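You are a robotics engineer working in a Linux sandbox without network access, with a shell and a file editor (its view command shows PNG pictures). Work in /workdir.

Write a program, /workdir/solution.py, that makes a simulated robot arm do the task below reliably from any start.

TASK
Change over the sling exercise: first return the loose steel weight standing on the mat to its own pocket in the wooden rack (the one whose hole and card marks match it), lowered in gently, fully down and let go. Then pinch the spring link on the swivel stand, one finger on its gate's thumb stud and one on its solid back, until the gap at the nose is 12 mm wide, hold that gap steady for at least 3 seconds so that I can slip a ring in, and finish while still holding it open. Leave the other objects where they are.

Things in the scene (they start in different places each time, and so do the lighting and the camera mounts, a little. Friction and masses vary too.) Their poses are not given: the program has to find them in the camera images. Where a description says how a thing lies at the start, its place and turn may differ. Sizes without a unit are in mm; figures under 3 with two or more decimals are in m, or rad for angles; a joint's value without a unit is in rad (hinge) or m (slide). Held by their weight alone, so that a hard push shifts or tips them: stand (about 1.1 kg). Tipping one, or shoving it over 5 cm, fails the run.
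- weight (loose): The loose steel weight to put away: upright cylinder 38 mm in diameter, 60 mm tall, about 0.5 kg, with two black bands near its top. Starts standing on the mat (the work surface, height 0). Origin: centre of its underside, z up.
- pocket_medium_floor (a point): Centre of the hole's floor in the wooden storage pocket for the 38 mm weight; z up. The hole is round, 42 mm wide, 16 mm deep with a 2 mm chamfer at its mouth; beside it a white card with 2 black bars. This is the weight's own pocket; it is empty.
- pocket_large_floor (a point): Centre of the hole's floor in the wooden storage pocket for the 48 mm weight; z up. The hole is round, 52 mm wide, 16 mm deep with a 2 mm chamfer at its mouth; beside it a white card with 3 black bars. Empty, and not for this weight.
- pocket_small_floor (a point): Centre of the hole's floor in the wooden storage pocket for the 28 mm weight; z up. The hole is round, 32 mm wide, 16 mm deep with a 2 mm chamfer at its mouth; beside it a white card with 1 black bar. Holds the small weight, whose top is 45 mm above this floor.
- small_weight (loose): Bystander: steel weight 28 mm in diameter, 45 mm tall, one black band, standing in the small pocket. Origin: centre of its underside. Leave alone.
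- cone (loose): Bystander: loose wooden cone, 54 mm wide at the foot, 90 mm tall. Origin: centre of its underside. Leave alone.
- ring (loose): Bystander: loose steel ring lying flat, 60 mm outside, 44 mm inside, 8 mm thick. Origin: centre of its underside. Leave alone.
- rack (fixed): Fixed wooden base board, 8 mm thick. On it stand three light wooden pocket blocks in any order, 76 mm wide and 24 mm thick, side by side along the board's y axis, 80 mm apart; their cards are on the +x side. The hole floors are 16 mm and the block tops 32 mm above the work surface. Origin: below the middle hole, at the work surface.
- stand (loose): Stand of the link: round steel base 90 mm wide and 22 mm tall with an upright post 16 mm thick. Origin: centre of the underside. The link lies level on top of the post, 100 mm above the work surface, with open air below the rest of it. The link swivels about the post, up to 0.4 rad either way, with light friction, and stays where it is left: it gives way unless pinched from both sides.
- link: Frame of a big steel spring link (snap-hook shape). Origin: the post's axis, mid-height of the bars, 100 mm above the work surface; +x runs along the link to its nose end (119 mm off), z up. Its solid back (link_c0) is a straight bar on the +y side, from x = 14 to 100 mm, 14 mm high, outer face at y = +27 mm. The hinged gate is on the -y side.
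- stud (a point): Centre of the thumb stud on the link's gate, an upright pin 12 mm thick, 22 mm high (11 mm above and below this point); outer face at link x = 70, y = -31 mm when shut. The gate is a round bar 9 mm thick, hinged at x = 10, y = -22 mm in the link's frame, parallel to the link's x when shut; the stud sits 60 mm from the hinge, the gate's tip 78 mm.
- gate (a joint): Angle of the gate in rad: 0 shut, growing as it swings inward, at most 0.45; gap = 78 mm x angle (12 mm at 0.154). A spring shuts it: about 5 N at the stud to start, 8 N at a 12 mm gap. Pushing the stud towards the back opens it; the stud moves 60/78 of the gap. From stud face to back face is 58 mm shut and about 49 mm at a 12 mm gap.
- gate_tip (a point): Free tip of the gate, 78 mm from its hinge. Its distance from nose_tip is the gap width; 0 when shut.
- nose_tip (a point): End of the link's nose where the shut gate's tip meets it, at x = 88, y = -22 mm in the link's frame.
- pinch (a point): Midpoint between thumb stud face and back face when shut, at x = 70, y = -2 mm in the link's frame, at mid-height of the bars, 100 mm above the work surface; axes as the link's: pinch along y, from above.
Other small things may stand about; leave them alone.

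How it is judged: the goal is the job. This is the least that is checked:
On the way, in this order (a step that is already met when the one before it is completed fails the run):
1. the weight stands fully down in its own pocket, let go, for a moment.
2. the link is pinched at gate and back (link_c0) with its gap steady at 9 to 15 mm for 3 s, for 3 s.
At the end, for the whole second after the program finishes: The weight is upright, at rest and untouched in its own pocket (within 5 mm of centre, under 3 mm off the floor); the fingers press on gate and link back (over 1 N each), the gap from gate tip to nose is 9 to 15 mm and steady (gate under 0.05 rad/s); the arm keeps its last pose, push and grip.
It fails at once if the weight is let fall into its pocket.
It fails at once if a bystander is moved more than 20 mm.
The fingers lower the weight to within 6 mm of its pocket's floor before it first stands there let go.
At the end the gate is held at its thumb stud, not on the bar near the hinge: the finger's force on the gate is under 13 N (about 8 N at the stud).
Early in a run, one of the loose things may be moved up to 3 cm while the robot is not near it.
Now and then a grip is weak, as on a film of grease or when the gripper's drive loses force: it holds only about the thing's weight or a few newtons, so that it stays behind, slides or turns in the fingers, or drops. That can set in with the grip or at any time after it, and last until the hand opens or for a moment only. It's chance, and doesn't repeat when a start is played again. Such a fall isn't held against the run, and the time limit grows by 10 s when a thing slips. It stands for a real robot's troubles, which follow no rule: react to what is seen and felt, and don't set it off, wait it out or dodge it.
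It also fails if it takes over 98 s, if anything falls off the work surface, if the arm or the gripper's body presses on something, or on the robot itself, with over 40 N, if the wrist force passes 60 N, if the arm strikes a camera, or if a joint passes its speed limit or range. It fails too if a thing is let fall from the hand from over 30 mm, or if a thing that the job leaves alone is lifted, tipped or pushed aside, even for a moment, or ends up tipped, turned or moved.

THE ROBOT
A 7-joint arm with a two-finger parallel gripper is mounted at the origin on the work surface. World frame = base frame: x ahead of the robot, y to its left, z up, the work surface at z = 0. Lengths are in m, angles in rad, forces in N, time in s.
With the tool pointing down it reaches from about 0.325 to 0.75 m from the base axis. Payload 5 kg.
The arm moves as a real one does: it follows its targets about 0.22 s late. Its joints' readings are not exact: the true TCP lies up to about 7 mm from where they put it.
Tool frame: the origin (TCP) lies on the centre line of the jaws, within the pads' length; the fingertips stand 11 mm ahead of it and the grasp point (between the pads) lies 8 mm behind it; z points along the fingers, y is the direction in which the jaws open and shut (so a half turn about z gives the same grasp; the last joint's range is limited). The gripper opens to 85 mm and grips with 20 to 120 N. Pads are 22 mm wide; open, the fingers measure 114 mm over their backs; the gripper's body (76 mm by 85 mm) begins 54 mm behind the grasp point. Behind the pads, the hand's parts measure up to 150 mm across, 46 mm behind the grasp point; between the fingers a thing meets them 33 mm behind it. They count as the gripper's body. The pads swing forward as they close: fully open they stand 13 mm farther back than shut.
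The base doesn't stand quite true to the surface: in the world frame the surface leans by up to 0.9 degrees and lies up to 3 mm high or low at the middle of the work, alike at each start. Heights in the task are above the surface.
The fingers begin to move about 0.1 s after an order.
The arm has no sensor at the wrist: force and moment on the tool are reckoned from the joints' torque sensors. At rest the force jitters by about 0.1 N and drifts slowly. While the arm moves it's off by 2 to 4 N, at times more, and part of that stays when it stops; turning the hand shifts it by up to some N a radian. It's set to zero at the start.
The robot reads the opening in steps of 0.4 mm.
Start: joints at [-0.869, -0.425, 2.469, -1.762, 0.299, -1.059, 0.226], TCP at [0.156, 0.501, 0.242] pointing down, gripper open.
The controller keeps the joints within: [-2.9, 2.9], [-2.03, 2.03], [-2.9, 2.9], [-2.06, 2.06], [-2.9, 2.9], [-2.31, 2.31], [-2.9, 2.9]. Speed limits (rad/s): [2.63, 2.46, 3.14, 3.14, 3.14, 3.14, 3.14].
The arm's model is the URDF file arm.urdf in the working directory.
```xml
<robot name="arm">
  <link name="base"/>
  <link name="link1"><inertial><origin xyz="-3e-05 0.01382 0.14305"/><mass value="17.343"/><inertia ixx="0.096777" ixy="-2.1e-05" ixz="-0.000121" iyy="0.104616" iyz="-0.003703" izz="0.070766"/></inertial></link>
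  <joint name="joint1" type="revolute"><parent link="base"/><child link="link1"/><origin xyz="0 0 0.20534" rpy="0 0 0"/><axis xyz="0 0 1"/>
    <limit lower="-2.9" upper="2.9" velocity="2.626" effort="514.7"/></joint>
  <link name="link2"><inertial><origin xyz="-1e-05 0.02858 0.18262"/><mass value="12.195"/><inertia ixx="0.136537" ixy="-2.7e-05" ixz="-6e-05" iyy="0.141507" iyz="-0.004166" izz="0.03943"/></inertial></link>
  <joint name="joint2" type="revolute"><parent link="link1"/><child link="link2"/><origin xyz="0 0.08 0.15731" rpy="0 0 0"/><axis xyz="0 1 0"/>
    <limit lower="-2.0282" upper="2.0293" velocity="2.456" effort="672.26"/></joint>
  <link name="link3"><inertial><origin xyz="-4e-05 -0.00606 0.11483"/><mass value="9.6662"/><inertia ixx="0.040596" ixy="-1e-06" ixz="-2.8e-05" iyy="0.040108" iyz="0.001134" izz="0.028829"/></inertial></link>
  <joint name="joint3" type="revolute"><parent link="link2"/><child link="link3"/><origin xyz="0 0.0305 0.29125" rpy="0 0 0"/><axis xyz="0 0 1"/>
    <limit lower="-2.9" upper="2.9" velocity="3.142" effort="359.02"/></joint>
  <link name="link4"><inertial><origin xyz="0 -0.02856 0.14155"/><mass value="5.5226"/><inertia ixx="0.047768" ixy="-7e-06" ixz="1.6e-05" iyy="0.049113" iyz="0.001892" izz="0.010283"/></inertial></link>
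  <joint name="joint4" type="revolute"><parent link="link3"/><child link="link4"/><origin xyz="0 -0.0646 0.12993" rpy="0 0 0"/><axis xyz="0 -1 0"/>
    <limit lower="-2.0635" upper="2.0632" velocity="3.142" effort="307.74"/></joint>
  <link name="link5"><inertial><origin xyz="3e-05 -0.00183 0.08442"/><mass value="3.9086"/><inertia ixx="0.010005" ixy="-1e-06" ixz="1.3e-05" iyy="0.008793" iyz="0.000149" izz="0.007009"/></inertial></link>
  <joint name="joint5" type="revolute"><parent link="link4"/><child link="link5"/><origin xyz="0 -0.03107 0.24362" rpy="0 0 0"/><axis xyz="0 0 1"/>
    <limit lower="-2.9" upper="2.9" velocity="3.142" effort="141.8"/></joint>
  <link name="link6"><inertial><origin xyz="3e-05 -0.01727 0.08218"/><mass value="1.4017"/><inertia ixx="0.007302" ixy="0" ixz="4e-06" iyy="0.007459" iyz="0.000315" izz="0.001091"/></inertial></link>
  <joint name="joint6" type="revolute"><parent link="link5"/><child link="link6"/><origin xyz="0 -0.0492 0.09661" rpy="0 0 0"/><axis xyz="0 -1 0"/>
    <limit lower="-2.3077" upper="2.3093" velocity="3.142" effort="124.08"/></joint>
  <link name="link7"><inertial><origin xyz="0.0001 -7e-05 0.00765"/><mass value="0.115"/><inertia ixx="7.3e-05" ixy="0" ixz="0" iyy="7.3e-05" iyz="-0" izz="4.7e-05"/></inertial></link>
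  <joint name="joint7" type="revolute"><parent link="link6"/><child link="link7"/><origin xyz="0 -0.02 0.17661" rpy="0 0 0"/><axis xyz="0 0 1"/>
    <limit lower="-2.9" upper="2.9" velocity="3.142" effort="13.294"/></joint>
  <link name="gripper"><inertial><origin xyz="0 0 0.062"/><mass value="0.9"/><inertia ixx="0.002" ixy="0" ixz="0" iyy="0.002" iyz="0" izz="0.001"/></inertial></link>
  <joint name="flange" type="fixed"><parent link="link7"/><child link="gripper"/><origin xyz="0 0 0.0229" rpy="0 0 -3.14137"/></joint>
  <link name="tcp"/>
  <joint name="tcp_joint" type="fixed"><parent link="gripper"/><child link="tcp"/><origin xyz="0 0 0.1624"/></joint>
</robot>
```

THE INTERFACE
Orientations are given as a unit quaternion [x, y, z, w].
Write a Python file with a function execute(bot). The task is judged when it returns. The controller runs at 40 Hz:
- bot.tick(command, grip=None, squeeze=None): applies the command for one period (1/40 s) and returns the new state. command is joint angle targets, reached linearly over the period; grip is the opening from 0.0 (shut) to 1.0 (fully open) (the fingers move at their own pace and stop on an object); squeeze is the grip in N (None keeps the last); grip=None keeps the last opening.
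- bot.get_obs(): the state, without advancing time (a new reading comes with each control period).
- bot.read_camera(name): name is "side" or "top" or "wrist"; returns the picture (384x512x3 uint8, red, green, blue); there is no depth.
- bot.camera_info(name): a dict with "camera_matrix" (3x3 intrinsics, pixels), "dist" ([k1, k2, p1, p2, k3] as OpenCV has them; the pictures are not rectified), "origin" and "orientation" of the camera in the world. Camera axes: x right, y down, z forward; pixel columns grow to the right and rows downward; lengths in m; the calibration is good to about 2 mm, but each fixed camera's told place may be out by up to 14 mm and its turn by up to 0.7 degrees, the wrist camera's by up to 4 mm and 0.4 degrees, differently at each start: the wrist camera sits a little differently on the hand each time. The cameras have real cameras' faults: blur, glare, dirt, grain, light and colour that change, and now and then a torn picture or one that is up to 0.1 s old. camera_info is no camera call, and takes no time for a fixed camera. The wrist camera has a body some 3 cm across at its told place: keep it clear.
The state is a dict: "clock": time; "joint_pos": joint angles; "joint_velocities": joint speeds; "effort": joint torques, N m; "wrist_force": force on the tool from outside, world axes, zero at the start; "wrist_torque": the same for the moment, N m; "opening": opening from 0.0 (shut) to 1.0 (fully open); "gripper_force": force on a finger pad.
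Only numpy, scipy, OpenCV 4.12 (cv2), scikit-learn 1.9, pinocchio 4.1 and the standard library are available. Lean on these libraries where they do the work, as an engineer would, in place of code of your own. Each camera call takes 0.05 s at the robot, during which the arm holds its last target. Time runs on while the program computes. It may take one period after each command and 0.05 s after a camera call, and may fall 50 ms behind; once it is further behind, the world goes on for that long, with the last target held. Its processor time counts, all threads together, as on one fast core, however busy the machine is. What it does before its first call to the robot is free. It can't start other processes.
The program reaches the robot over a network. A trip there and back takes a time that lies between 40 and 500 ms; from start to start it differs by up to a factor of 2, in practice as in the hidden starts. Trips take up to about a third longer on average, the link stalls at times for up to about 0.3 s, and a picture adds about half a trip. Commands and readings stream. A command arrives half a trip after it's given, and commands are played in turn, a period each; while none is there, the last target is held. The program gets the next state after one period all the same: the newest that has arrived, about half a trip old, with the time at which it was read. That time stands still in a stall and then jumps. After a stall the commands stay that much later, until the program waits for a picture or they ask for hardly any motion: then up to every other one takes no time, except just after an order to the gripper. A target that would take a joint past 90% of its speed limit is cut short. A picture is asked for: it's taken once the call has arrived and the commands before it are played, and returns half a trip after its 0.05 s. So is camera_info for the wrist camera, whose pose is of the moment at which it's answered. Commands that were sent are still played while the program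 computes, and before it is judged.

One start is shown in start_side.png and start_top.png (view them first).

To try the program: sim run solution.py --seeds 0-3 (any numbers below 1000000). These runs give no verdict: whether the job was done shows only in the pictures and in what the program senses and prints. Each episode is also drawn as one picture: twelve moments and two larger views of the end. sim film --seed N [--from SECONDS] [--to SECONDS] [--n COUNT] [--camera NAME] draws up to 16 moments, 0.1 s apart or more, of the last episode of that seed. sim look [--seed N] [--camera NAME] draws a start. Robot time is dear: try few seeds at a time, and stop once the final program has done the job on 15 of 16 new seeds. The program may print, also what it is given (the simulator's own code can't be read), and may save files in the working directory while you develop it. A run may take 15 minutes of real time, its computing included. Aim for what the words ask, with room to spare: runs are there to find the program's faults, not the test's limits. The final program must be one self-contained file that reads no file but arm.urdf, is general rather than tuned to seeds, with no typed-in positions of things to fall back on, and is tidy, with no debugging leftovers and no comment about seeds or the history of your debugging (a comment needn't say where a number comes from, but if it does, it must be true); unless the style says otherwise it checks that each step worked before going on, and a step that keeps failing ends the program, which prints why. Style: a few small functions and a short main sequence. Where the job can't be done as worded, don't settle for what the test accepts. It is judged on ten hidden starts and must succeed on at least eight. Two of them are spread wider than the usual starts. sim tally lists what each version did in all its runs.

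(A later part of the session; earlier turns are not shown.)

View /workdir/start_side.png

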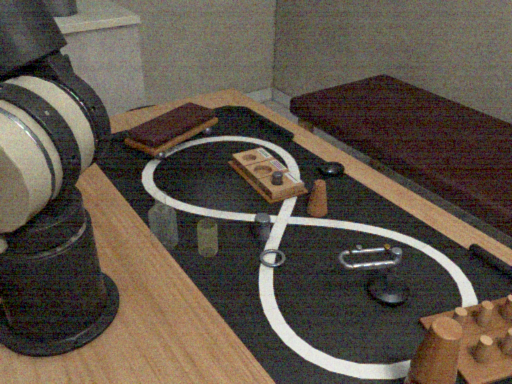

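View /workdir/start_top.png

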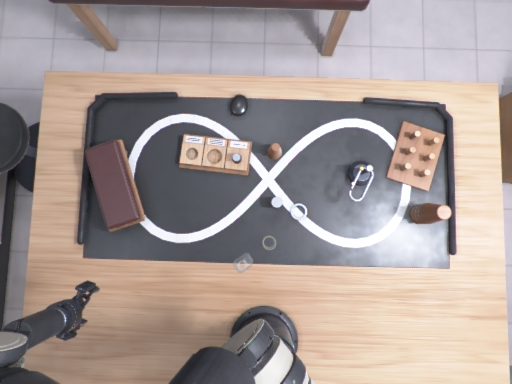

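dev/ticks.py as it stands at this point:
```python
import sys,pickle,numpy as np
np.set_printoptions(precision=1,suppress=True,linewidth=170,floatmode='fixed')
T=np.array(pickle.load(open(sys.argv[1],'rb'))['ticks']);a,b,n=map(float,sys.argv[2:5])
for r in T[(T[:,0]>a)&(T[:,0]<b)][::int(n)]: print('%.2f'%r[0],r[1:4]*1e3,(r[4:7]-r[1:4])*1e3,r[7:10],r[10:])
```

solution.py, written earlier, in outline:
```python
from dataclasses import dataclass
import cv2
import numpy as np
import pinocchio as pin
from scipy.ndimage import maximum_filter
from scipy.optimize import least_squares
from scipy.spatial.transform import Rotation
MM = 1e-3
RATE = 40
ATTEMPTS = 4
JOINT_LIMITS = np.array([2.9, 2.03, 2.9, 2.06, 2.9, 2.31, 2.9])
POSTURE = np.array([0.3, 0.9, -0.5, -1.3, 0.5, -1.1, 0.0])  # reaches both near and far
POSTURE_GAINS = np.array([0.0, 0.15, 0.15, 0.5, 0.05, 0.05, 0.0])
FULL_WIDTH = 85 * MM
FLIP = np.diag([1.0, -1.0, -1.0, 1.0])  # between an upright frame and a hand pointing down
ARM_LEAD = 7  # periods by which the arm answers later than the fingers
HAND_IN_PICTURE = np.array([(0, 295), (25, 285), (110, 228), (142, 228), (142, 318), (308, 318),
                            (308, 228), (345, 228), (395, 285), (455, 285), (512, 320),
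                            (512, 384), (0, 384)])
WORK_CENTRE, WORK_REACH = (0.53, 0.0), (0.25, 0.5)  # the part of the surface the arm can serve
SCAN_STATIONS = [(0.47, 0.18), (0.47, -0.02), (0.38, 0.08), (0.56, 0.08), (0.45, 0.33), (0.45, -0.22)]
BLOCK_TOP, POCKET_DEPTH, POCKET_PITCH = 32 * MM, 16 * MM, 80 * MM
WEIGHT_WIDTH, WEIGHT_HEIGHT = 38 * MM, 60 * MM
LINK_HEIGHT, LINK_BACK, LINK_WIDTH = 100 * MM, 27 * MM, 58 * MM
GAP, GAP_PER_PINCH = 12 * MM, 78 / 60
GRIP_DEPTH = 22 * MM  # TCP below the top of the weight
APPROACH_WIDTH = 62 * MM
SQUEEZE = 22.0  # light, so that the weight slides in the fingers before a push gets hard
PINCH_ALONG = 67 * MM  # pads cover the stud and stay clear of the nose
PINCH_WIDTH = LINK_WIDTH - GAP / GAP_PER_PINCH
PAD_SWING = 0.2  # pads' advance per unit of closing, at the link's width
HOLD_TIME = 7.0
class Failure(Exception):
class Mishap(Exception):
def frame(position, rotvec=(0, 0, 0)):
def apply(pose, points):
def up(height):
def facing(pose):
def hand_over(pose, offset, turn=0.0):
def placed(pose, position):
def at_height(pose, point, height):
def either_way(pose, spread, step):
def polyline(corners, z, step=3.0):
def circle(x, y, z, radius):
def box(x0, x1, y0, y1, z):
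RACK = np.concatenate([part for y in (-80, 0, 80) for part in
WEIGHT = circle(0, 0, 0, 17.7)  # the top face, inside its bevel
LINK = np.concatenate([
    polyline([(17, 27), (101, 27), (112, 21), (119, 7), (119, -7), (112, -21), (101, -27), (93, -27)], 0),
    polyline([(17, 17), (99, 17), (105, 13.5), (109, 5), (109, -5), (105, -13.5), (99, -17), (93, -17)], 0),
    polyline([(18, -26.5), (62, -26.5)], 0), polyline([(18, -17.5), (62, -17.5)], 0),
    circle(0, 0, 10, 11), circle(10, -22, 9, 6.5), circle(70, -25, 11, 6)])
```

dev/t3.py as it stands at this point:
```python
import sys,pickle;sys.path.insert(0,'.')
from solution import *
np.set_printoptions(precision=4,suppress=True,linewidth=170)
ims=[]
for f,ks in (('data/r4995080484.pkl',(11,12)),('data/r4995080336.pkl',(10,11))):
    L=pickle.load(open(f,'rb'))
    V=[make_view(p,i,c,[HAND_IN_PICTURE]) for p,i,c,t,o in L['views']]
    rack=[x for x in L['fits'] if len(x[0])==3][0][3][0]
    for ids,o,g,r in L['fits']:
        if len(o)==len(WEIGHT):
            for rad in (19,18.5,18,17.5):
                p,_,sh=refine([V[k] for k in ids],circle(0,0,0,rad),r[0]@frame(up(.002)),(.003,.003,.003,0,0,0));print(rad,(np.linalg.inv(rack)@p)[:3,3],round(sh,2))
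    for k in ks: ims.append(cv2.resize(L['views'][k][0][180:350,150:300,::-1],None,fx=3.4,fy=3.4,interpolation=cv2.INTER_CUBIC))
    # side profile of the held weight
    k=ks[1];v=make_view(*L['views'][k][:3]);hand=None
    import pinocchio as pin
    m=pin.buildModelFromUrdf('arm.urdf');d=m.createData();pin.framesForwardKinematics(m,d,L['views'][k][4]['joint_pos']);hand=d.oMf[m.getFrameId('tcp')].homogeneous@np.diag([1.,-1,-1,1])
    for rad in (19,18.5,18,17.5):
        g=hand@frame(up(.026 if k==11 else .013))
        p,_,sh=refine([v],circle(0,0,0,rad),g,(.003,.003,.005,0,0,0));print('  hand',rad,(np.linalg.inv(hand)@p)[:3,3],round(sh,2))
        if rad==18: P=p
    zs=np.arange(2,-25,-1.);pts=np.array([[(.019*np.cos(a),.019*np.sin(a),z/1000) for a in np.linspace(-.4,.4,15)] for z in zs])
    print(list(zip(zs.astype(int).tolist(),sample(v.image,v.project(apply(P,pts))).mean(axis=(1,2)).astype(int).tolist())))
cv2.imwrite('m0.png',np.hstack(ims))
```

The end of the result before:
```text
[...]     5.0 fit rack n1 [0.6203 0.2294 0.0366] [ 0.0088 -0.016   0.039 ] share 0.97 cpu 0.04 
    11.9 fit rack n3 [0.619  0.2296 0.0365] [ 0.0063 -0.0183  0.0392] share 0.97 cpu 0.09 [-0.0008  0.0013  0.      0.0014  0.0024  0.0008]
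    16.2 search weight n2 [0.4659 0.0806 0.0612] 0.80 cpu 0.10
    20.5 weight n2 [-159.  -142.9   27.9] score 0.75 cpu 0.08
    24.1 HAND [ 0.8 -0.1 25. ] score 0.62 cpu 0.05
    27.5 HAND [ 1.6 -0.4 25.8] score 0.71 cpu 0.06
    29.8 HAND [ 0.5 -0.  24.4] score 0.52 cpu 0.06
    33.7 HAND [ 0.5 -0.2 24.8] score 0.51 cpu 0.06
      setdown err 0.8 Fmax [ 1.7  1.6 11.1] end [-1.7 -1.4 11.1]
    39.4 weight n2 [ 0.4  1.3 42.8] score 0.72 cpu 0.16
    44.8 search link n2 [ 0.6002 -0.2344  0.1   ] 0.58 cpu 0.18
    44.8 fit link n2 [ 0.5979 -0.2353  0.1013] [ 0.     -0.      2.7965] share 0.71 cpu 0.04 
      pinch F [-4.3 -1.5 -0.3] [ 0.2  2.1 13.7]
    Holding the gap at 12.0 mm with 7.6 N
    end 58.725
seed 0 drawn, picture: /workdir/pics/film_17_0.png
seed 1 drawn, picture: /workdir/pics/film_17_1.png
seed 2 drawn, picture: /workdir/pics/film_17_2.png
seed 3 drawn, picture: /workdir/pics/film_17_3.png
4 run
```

```bash
cd /workdir; python3 dev/ticks.py data/r5624870261.pkl 47 53 5; echo; python3 dev/ticks.py data/r5624823677.pkl 48.5 53 5
cat > dev/gap.py <<'E'
import sys,pickle,re;sys.path.insert(0,'.')
from solution import *
np.set_printoptions(precision=1,suppress=True,linewidth=170)
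m=pin.buildModelFromUrdf('arm.urdf');d=m.createData()
FR=np.concatenate([polyline([(17,27),(55,27)],0),polyline([(17,17),(99,17),(105,13.5),(109,5)],0),circle(0,0,10,11),circle(10,-22,9,6.5)])
GATE=np.concatenate([polyline([(8,-4.5),(45,-4.5)],0,1),polyline([(8,4.5),(45,4.5)],0,1),circle(60,-3,11,6),circle(60,-3,11,6)])
ims=[]
for f in sys.argv[1:] or re.findall(r'data/r\d+.pkl',open('dev/last.log').read()):
    L=pickle.load(open(f,'rb'));p,i,c,t,o=L['views'][-1];v=make_view(p,i,c)
    fs=[x for x in L['fits'] if len(x[1])==len(LINK)]
    if not fs: continue
    link=fs[-1][3][0]
    fr,_,sh=refine([v],FR,link,(.002,.002,.001,0,0,.03))
    g,_,sg=refine([v],GATE,fr@frame((.01,-.022,0),up(.154)),(0,0,0,0,0,.05))
    r=np.linalg.inv(fr)@g; pin.framesForwardKinematics(m,d,o['joint_pos'])
    print(f,'gap %.1f'%(78*np.arctan2(r[1,0],r[0,0])),'%.2f %.2f'%(sh,sg),'tcp in link',apply(np.linalg.inv(fr),d.oMf[m.getFrameId('tcp')].translation)*1e3,'post moved',(fr-link)[:3,3]*1e3)
    im=cv2.undistort(p,v.matrix,i['dist'])[...,::-1].copy()
    for q in np.r_[v.project(apply(fr,FR[:,0])),v.project(apply(g,GATE[::3,0]))]: cv2.circle(im,tuple(np.round(q).astype(int)),0,(0,0,255),-1)
    ims.append(cv2.resize(im[60:360,100:340],None,fx=1.6,fy=1.6))
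while len(ims)%4: ims.append(ims[0]*0)
cv2.imwrite('m0.png',np.vstack([np.hstack(ims[k:k+4]) for k in range(0,len(ims),4)]))
E
python3 dev/gap.py
cat > dev/t4.py <<'E'
import sys,pickle,re;sys.path.insert(0,'.')
from solution import *
m=pin.buildModelFromUrdf('arm.urdf');d=m.createData()
for f in re.findall(r'data/r\d+.pkl',open('dev/last.log').read())+['data/r4995080484.pkl']:
    L=pickle.load(open(f,'rb'));out=[]
    for p,i,c,t,o in L['views']:
        if abs(o['opening']*85-38)<3:
            pin.framesForwardKinematics(m,d,o['joint_pos']);hand=d.oMf[m.getFrameId('tcp')].homogeneous@FLIP;v=make_view(p,i,c)
            S=[(search([v],WEIGHT,apply(hand,up(h)),0,[0],.0007)[1],h) for h in np.arange(-8,32,1)*MM];s,h=max(S)
            top=refine([v],WEIGHT,hand@frame(up(h)),(0,0,.002,0,0,0))[0]
            out.append('%.0f %.1f s%.2f/%.2f'%(h*1e3,(np.linalg.inv(hand)@top)[2,3]*1e3,s,max(a for a,b in S if abs(b-h)>.0035)))
    print(out)
E
python3 dev/t4.py
```

View /workdir/m0.png

View /workdir/pics/film_17_3.png

```text
47.02 [ 535.6 -210.7   97.3] [ 0.1 -0.3  0.7] [ 0.5 -4.1 -0.3] [72.0  0.0]
47.14 [ 535.6 -210.7   97.3] [ 0.1 -0.2  0.6] [ 0.8 -4.1 -0.3] [67.2  0.0]
47.27 [ 535.6 -210.7   97.3] [ 0.0 -0.2  0.3] [ 0.5 -4.2 -0.5] [64.2  0.0]
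47.39 [ 535.6 -210.7   97.3] [-0.1 -0.2  0.1] [ 0.2 -4.5 -0.9] [64.2  0.0]
47.50 [ 535.6 -210.7   97.3] [-0.1 -0.1  0.1] [ 0.2 -4.3 -0.9] [64.2  0.0]
47.63 [ 535.6 -210.7   97.3] [-0.0 -0.1  0.0] [-0.0 -4.7 -0.9] [64.2  0.0]
47.77 [ 535.6 -210.7   97.3] [-0.0 -0.1 -0.0] [ 0.2 -4.3 -0.8] [64.2  0.0]
47.88 [ 535.6 -210.7   97.3] [-0.0 -0.0  0.0] [ 0.1 -4.3 -1.0] [64.2  0.0]
48.02 [ 535.6 -210.7   97.3] [-0.0 -0.0 -0.0] [ 0.2 -4.6 -0.8] [63.0  0.0]
48.13 [ 535.6 -210.7   97.3] [-0.0 -0.0  0.0] [ 0.1 -4.3 -1.0] [62.3  0.0]
48.26 [ 535.4 -211.1   97.4] [ 0.1  0.3 -0.2] [ 0.2 -4.4 -0.8] [61.2  0.0]
48.40 [ 535.3 -211.6   97.6] [ 0.3  0.9 -0.3] [ 0.1 -4.1 -0.8] [60.0  0.0]
48.52 [ 535.1 -212.0   97.8] [ 0.5  1.3 -0.5] [ 0.2 -4.1 -0.6] [59.3  0.0]
48.63 [ 534.9 -212.5   98.0] [ 0.6  1.8 -0.7] [ 0.1 -4.1 -0.7] [58.5  0.0]
48.76 [ 534.8 -212.9   98.2] [ 0.8  2.2 -0.9] [-2.0 -5.2  5.1] [57.4  6.0]
48.86 [ 534.6 -213.4   98.4] [ 0.9  2.5 -1.1] [-2.7 -4.6  9.5] [57.0  6.3]
49.01 [ 534.5 -213.8   98.6] [ 0.8  2.4 -1.2] [-2.1 -2.8 10.2] [55.5  6.0]
49.15 [ 534.3 -214.3   98.8] [ 0.8  2.5 -1.2] [-1.7 -2.3 10.1] [54.4  6.3]
49.25 [ 534.1 -214.7   99.0] [ 0.8  2.6 -1.2] [-1.8 -2.8 10.2] [53.7  6.5]
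49.40 [ 534.0 -215.1   99.1] [ 0.7  2.5 -1.2] [-1.2 -2.7 10.7] [52.5  6.7]
49.52 [ 534.0 -215.1   99.1] [ 0.5  2.2 -1.1] [-1.1 -2.1 11.0] [51.8  6.8]
49.65 [ 534.0 -215.1   99.1] [ 0.3  1.8 -0.9] [-0.7 -2.1 10.8] [50.7  7.1]
49.74 [ 534.0 -215.1   99.1] [ 0.2  1.5 -0.7] [-1.1 -2.4 11.5] [49.9  7.4]
49.87 [ 534.0 -215.1   99.1] [ 0.1  1.2 -0.6] [-2.1 -3.2 13.0] [49.2  8.1]
50.02 [ 534.0 -215.1   99.1] [ 0.1  1.1 -0.6] [-1.2 -2.3 11.5] [48.8  7.6]
50.11 [ 534.0 -215.1   99.1] [ 0.1  1.1 -0.6] [-1.5 -2.4 11.4] [48.8  7.6]
50.27 [ 534.0 -215.1   99.1] [ 0.1  1.1 -0.5] [-1.2 -2.3 11.4] [48.8  7.6]
50.40 [ 534.0 -215.1   99.1] [ 0.0  1.1 -0.6] [-1.4 -2.3 11.4] [48.8  7.6]
50.52 [ 534.0 -215.1   99.1] [ 0.0  1.1 -0.6] [-1.2 -2.4 11.3] [48.8  7.6]
50.64 [ 534.0 -215.1   99.1] [ 0.1  1.1 -0.6] [-1.3 -2.4 11.2] [48.8  7.6]
50.77 [ 534.0 -215.1   99.1] [ 0.1  1.1 -0.6] [-1.3 -2.3 11.5] [48.8  7.6]
50.90 [ 534.0 -215.1   99.1] [ 0.1  1.1 -0.6] [-1.4 -2.3 11.5] [48.8  7.6]
51.02 [ 534.0 -215.1   99.1] [ 0.0  1.1 -0.6] [-1.3 -2.3 11.5] [48.8  7.6]
51.15 [ 534.0 -215.1   99.1] [ 0.1  1.1 -0.6] [-1.4 -2.5 11.2] [48.8  7.6]
51.27 [ 534.0 -215.1   99.1] [ 0.0  1.1 -0.6] [-1.2 -2.3 11.3] [48.8  7.6]
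51.37 [ 534.0 -215.1   99.1] [ 0.0  1.1 -0.6] [-1.3 -2.5 11.3] [48.8  7.6]
51.51 [ 534.0 -215.1   99.1] [ 0.1  1.1 -0.6] [-1.3 -2.3 11.3] [48.8  7.6]
51.63 [ 534.0 -215.1   99.1] [ 0.1  1.1 -0.6] [-1.2 -2.4 11.4] [48.8  7.6]
51.76 [ 534.0 -215.1   99.1] [ 0.1  1.1 -0.6] [-1.4 -2.4 11.3] [48.8  7.6]
51.85 [ 534.0 -215.1   99.1] [ 0.1  1.1 -0.6] [-1.4 -2.5 11.2] [48.8  7.6]
52.02 [ 534.0 -215.1   99.1] [ 0.1  1.1 -0.5] [-1.4 -2.3 11.3] [48.8  7.6]
52.15 [ 534.0 -215.1   99.1] [ 0.0  1.1 -0.6] [-1.6 -2.4 11.1] [48.8  7.6]
52.27 [ 534.0 -215.1   99.1] [ 0.0  1.1 -0.6] [-1.4 -2.2 11.4] [48.8  7.6]
52.39 [ 534.0 -215.1   99.1] [ 0.1  1.1 -0.6] [-1.4 -2.2 11.1] [48.8  7.6]
52.52 [ 534.0 -215.1   99.1] [ 0.1  1.1 -0.6] [-1.4 -2.2 11.4] [48.8  7.6]
52.65 [ 534.0 -215.1   99.1] [ 0.1  1.1 -0.6] [-1.6 -2.3 11.4] [48.8  7.6]
52.77 [ 534.0 -215.1   99.1] [ 0.0  1.1 -0.6] [-1.4 -2.4 11.4] [48.8  7.6]
52.85 [ 534.0 -215.1   99.1] [ 0.1  1.1 -0.6] [-1.4 -2.1 11.3] [48.8  7.6]

48.51 [ 533.7 -289.8   98.4] [-0.1 -0.0  0.9] [ 5.1 -4.8  0.9] [81.1  0.0]
48.63 [ 533.7 -289.8   98.4] [ 0.1 -0.1  0.7] [ 5.1 -4.8  0.6] [76.5  0.0]
48.76 [ 533.7 -289.8   98.4] [ 0.2 -0.1  0.6] [ 5.5 -4.5  0.8] [70.9  0.0]
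48.87 [ 533.7 -289.8   98.4] [ 0.2 -0.1  0.5] [ 5.5 -4.3  1.2] [66.4  0.0]
49.01 [ 533.7 -289.8   98.4] [ 0.1 -0.0  0.2] [ 5.3 -3.9  1.2] [64.2  0.0]
49.14 [ 533.7 -289.8   98.4] [ 0.0 -0.0  0.0] [ 4.9 -4.0  1.1] [64.2  0.0]
49.27 [ 533.7 -289.8   98.4] [-0.0  0.0 -0.0] [ 5.0 -4.0  1.1] [64.2  0.0]
49.38 [ 533.7 -289.8   98.4] [-0.0  0.0 -0.0] [ 5.1 -3.9  1.3] [64.2  0.0]
49.51 [ 533.7 -289.8   98.4] [-0.0 -0.0 -0.0] [ 5.3 -4.1  1.2] [64.2  0.0]
49.62 [ 533.7 -289.8   98.4] [ 0.0  0.0 -0.0] [ 5.3 -4.1  1.0] [63.8  0.0]
49.76 [ 533.7 -289.8   98.4] [-0.0  0.0 -0.0] [ 5.2 -4.0  1.3] [62.7  0.0]
49.87 [ 533.7 -289.8   98.4] [ 0.0  0.0 -0.0] [ 5.2 -4.0  1.3] [61.9  0.0]
50.01 [ 533.8 -290.1   98.5] [-0.1  0.3 -0.1] [ 5.2 -4.1  1.1] [60.8  0.0]
50.12 [ 534.0 -290.6   98.7] [-0.2  0.7 -0.3] [ 5.5 -4.1  1.3] [60.0  0.0]
50.25 [ 534.1 -291.0   98.9] [-0.4  1.2 -0.5] [ 5.3 -4.2  1.3] [58.9  0.0]
50.38 [ 534.2 -291.5   99.1] [-0.5  1.7 -0.7] [ 5.0 -3.4  2.0] [58.2  0.3]
50.49 [ 534.4 -292.0   99.3] [-0.5  2.1 -0.8] [ 2.9 -4.5  2.6] [57.4  5.2]
50.63 [ 534.5 -292.4   99.5] [-0.4  2.0 -0.8] [ 4.8 -1.8 -0.6] [56.3  4.8]
50.73 [ 534.7 -292.9   99.7] [-0.4  1.9 -0.8] [ 4.9 -2.2 -1.1] [55.5  5.1]
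50.88 [ 534.8 -293.3   99.9] [-0.4  1.6 -0.7] [ 4.8 -2.1 -2.8] [54.4  5.5]
51.01 [ 534.9 -293.8  100.1] [-0.5  1.6 -0.7] [ 5.1 -2.8 -5.0] [53.7  5.9]
51.14 [ 535.1 -294.3  100.3] [-0.6  1.6 -0.8] [ 3.9 -3.4 -4.8] [52.9  6.3]
51.26 [ 535.1 -294.3  100.3] [-0.5  1.3 -0.6] [ 4.0 -3.2 -5.2] [52.2  6.7]
51.38 [ 535.1 -294.3  100.3] [-0.3  0.8 -0.4] [ 3.9 -3.1 -6.0] [51.0  6.9]
51.51 [ 535.1 -294.3  100.3] [-0.2  0.4 -0.2] [ 4.1 -2.5 -5.6] [50.3  7.2]
51.62 [ 535.1 -294.3  100.3] [-0.1  0.1 -0.1] [ 4.4 -3.0 -4.9] [49.5  7.6]
51.76 [ 535.1 -294.3  100.3] [-0.1 -0.1  0.0] [ 4.5 -3.3 -5.6] [48.8  7.7]
51.88 [ 535.1 -294.3  100.3] [-0.1 -0.1  0.0] [ 4.1 -3.9 -4.9] [48.8  7.9]
52.00 [ 535.1 -294.3  100.3] [-0.1 -0.1  0.0] [ 4.3 -4.0 -4.7] [48.8  7.9]
52.12 [ 535.1 -294.3  100.3] [-0.0 -0.1  0.0] [ 4.0 -4.2 -5.2] [48.8  7.9]
52.25 [ 535.1 -294.3  100.3] [-0.0 -0.0  0.0] [ 4.2 -4.4 -5.2] [48.8  8.0]
52.38 [ 535.1 -294.3  100.3] [ 0.0 -0.0  0.0] [ 4.2 -4.3 -5.1] [48.8  8.0]
52.50 [ 535.1 -294.3  100.3] [-0.0 -0.0  0.0] [ 4.2 -4.4 -5.4] [48.8  8.0]
52.64 [ 535.1 -294.3  100.3] [-0.0 -0.0  0.0] [ 4.2 -4.6 -5.2] [48.8  8.0]
52.76 [ 535.1 -294.3  100.3] [-0.0 -0.0  0.0] [ 4.3 -4.4 -5.2] [48.8  8.0]
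52.89 [ 535.1 -294.3  100.3] [-0.0 -0.0  0.0] [ 4.2 -4.3 -5.0] [48.8  8.0]
52.99 [ 535.1 -294.3  100.3] [ 0.0 -0.0  0.0] [ 4.2 -4.2 -5.2] [48.8  8.0]
data/r5624823677.pkl gap 11.2 0.90 0.76 tcp in link [67.2  2.1 -3. ] post moved [ 0.5 -1.   0.9]
data/r5624823588.pkl gap 11.4 0.74 0.62 tcp in link [66.6  2.1 -1.3] post moved [-0.8  0.4 -0.9]
data/r5624824707.pkl gap 9.9 0.72 0.65 tcp in link [66.9  1.9 -2.5] post moved [0.1 0.4 0.2]
data/r5624870261.pkl gap 9.3 0.68 0.73 tcp in link [66.8  1.4 -3.9] post moved [-0.6  0.   1.2]
['25 25.8 s0.64/0.34', '25 25.1 s0.72/0.36', '25 25.4 s0.73/0.42', '25 25.2 s0.78/0.46']
['23 23.6 s0.69/0.26', '23 23.4 s0.79/0.29', '23 23.4 s0.81/0.38', '23 23.5 s0.79/0.41']
['24 24.5 s0.57/0.28', '24 24.3 s0.50/0.26', '24 24.1 s0.48/0.30', '24 24.1 s0.48/0.32']
['24 24.2 s0.63/0.31', '23 23.9 s0.68/0.32', '24 23.9 s0.51/0.41', '24 24.1 s0.51/0.39']
['26 26.2 s0.62/0.35', '12 12.5 s0.72/0.38', '12 12.7 s0.69/0.40']
```

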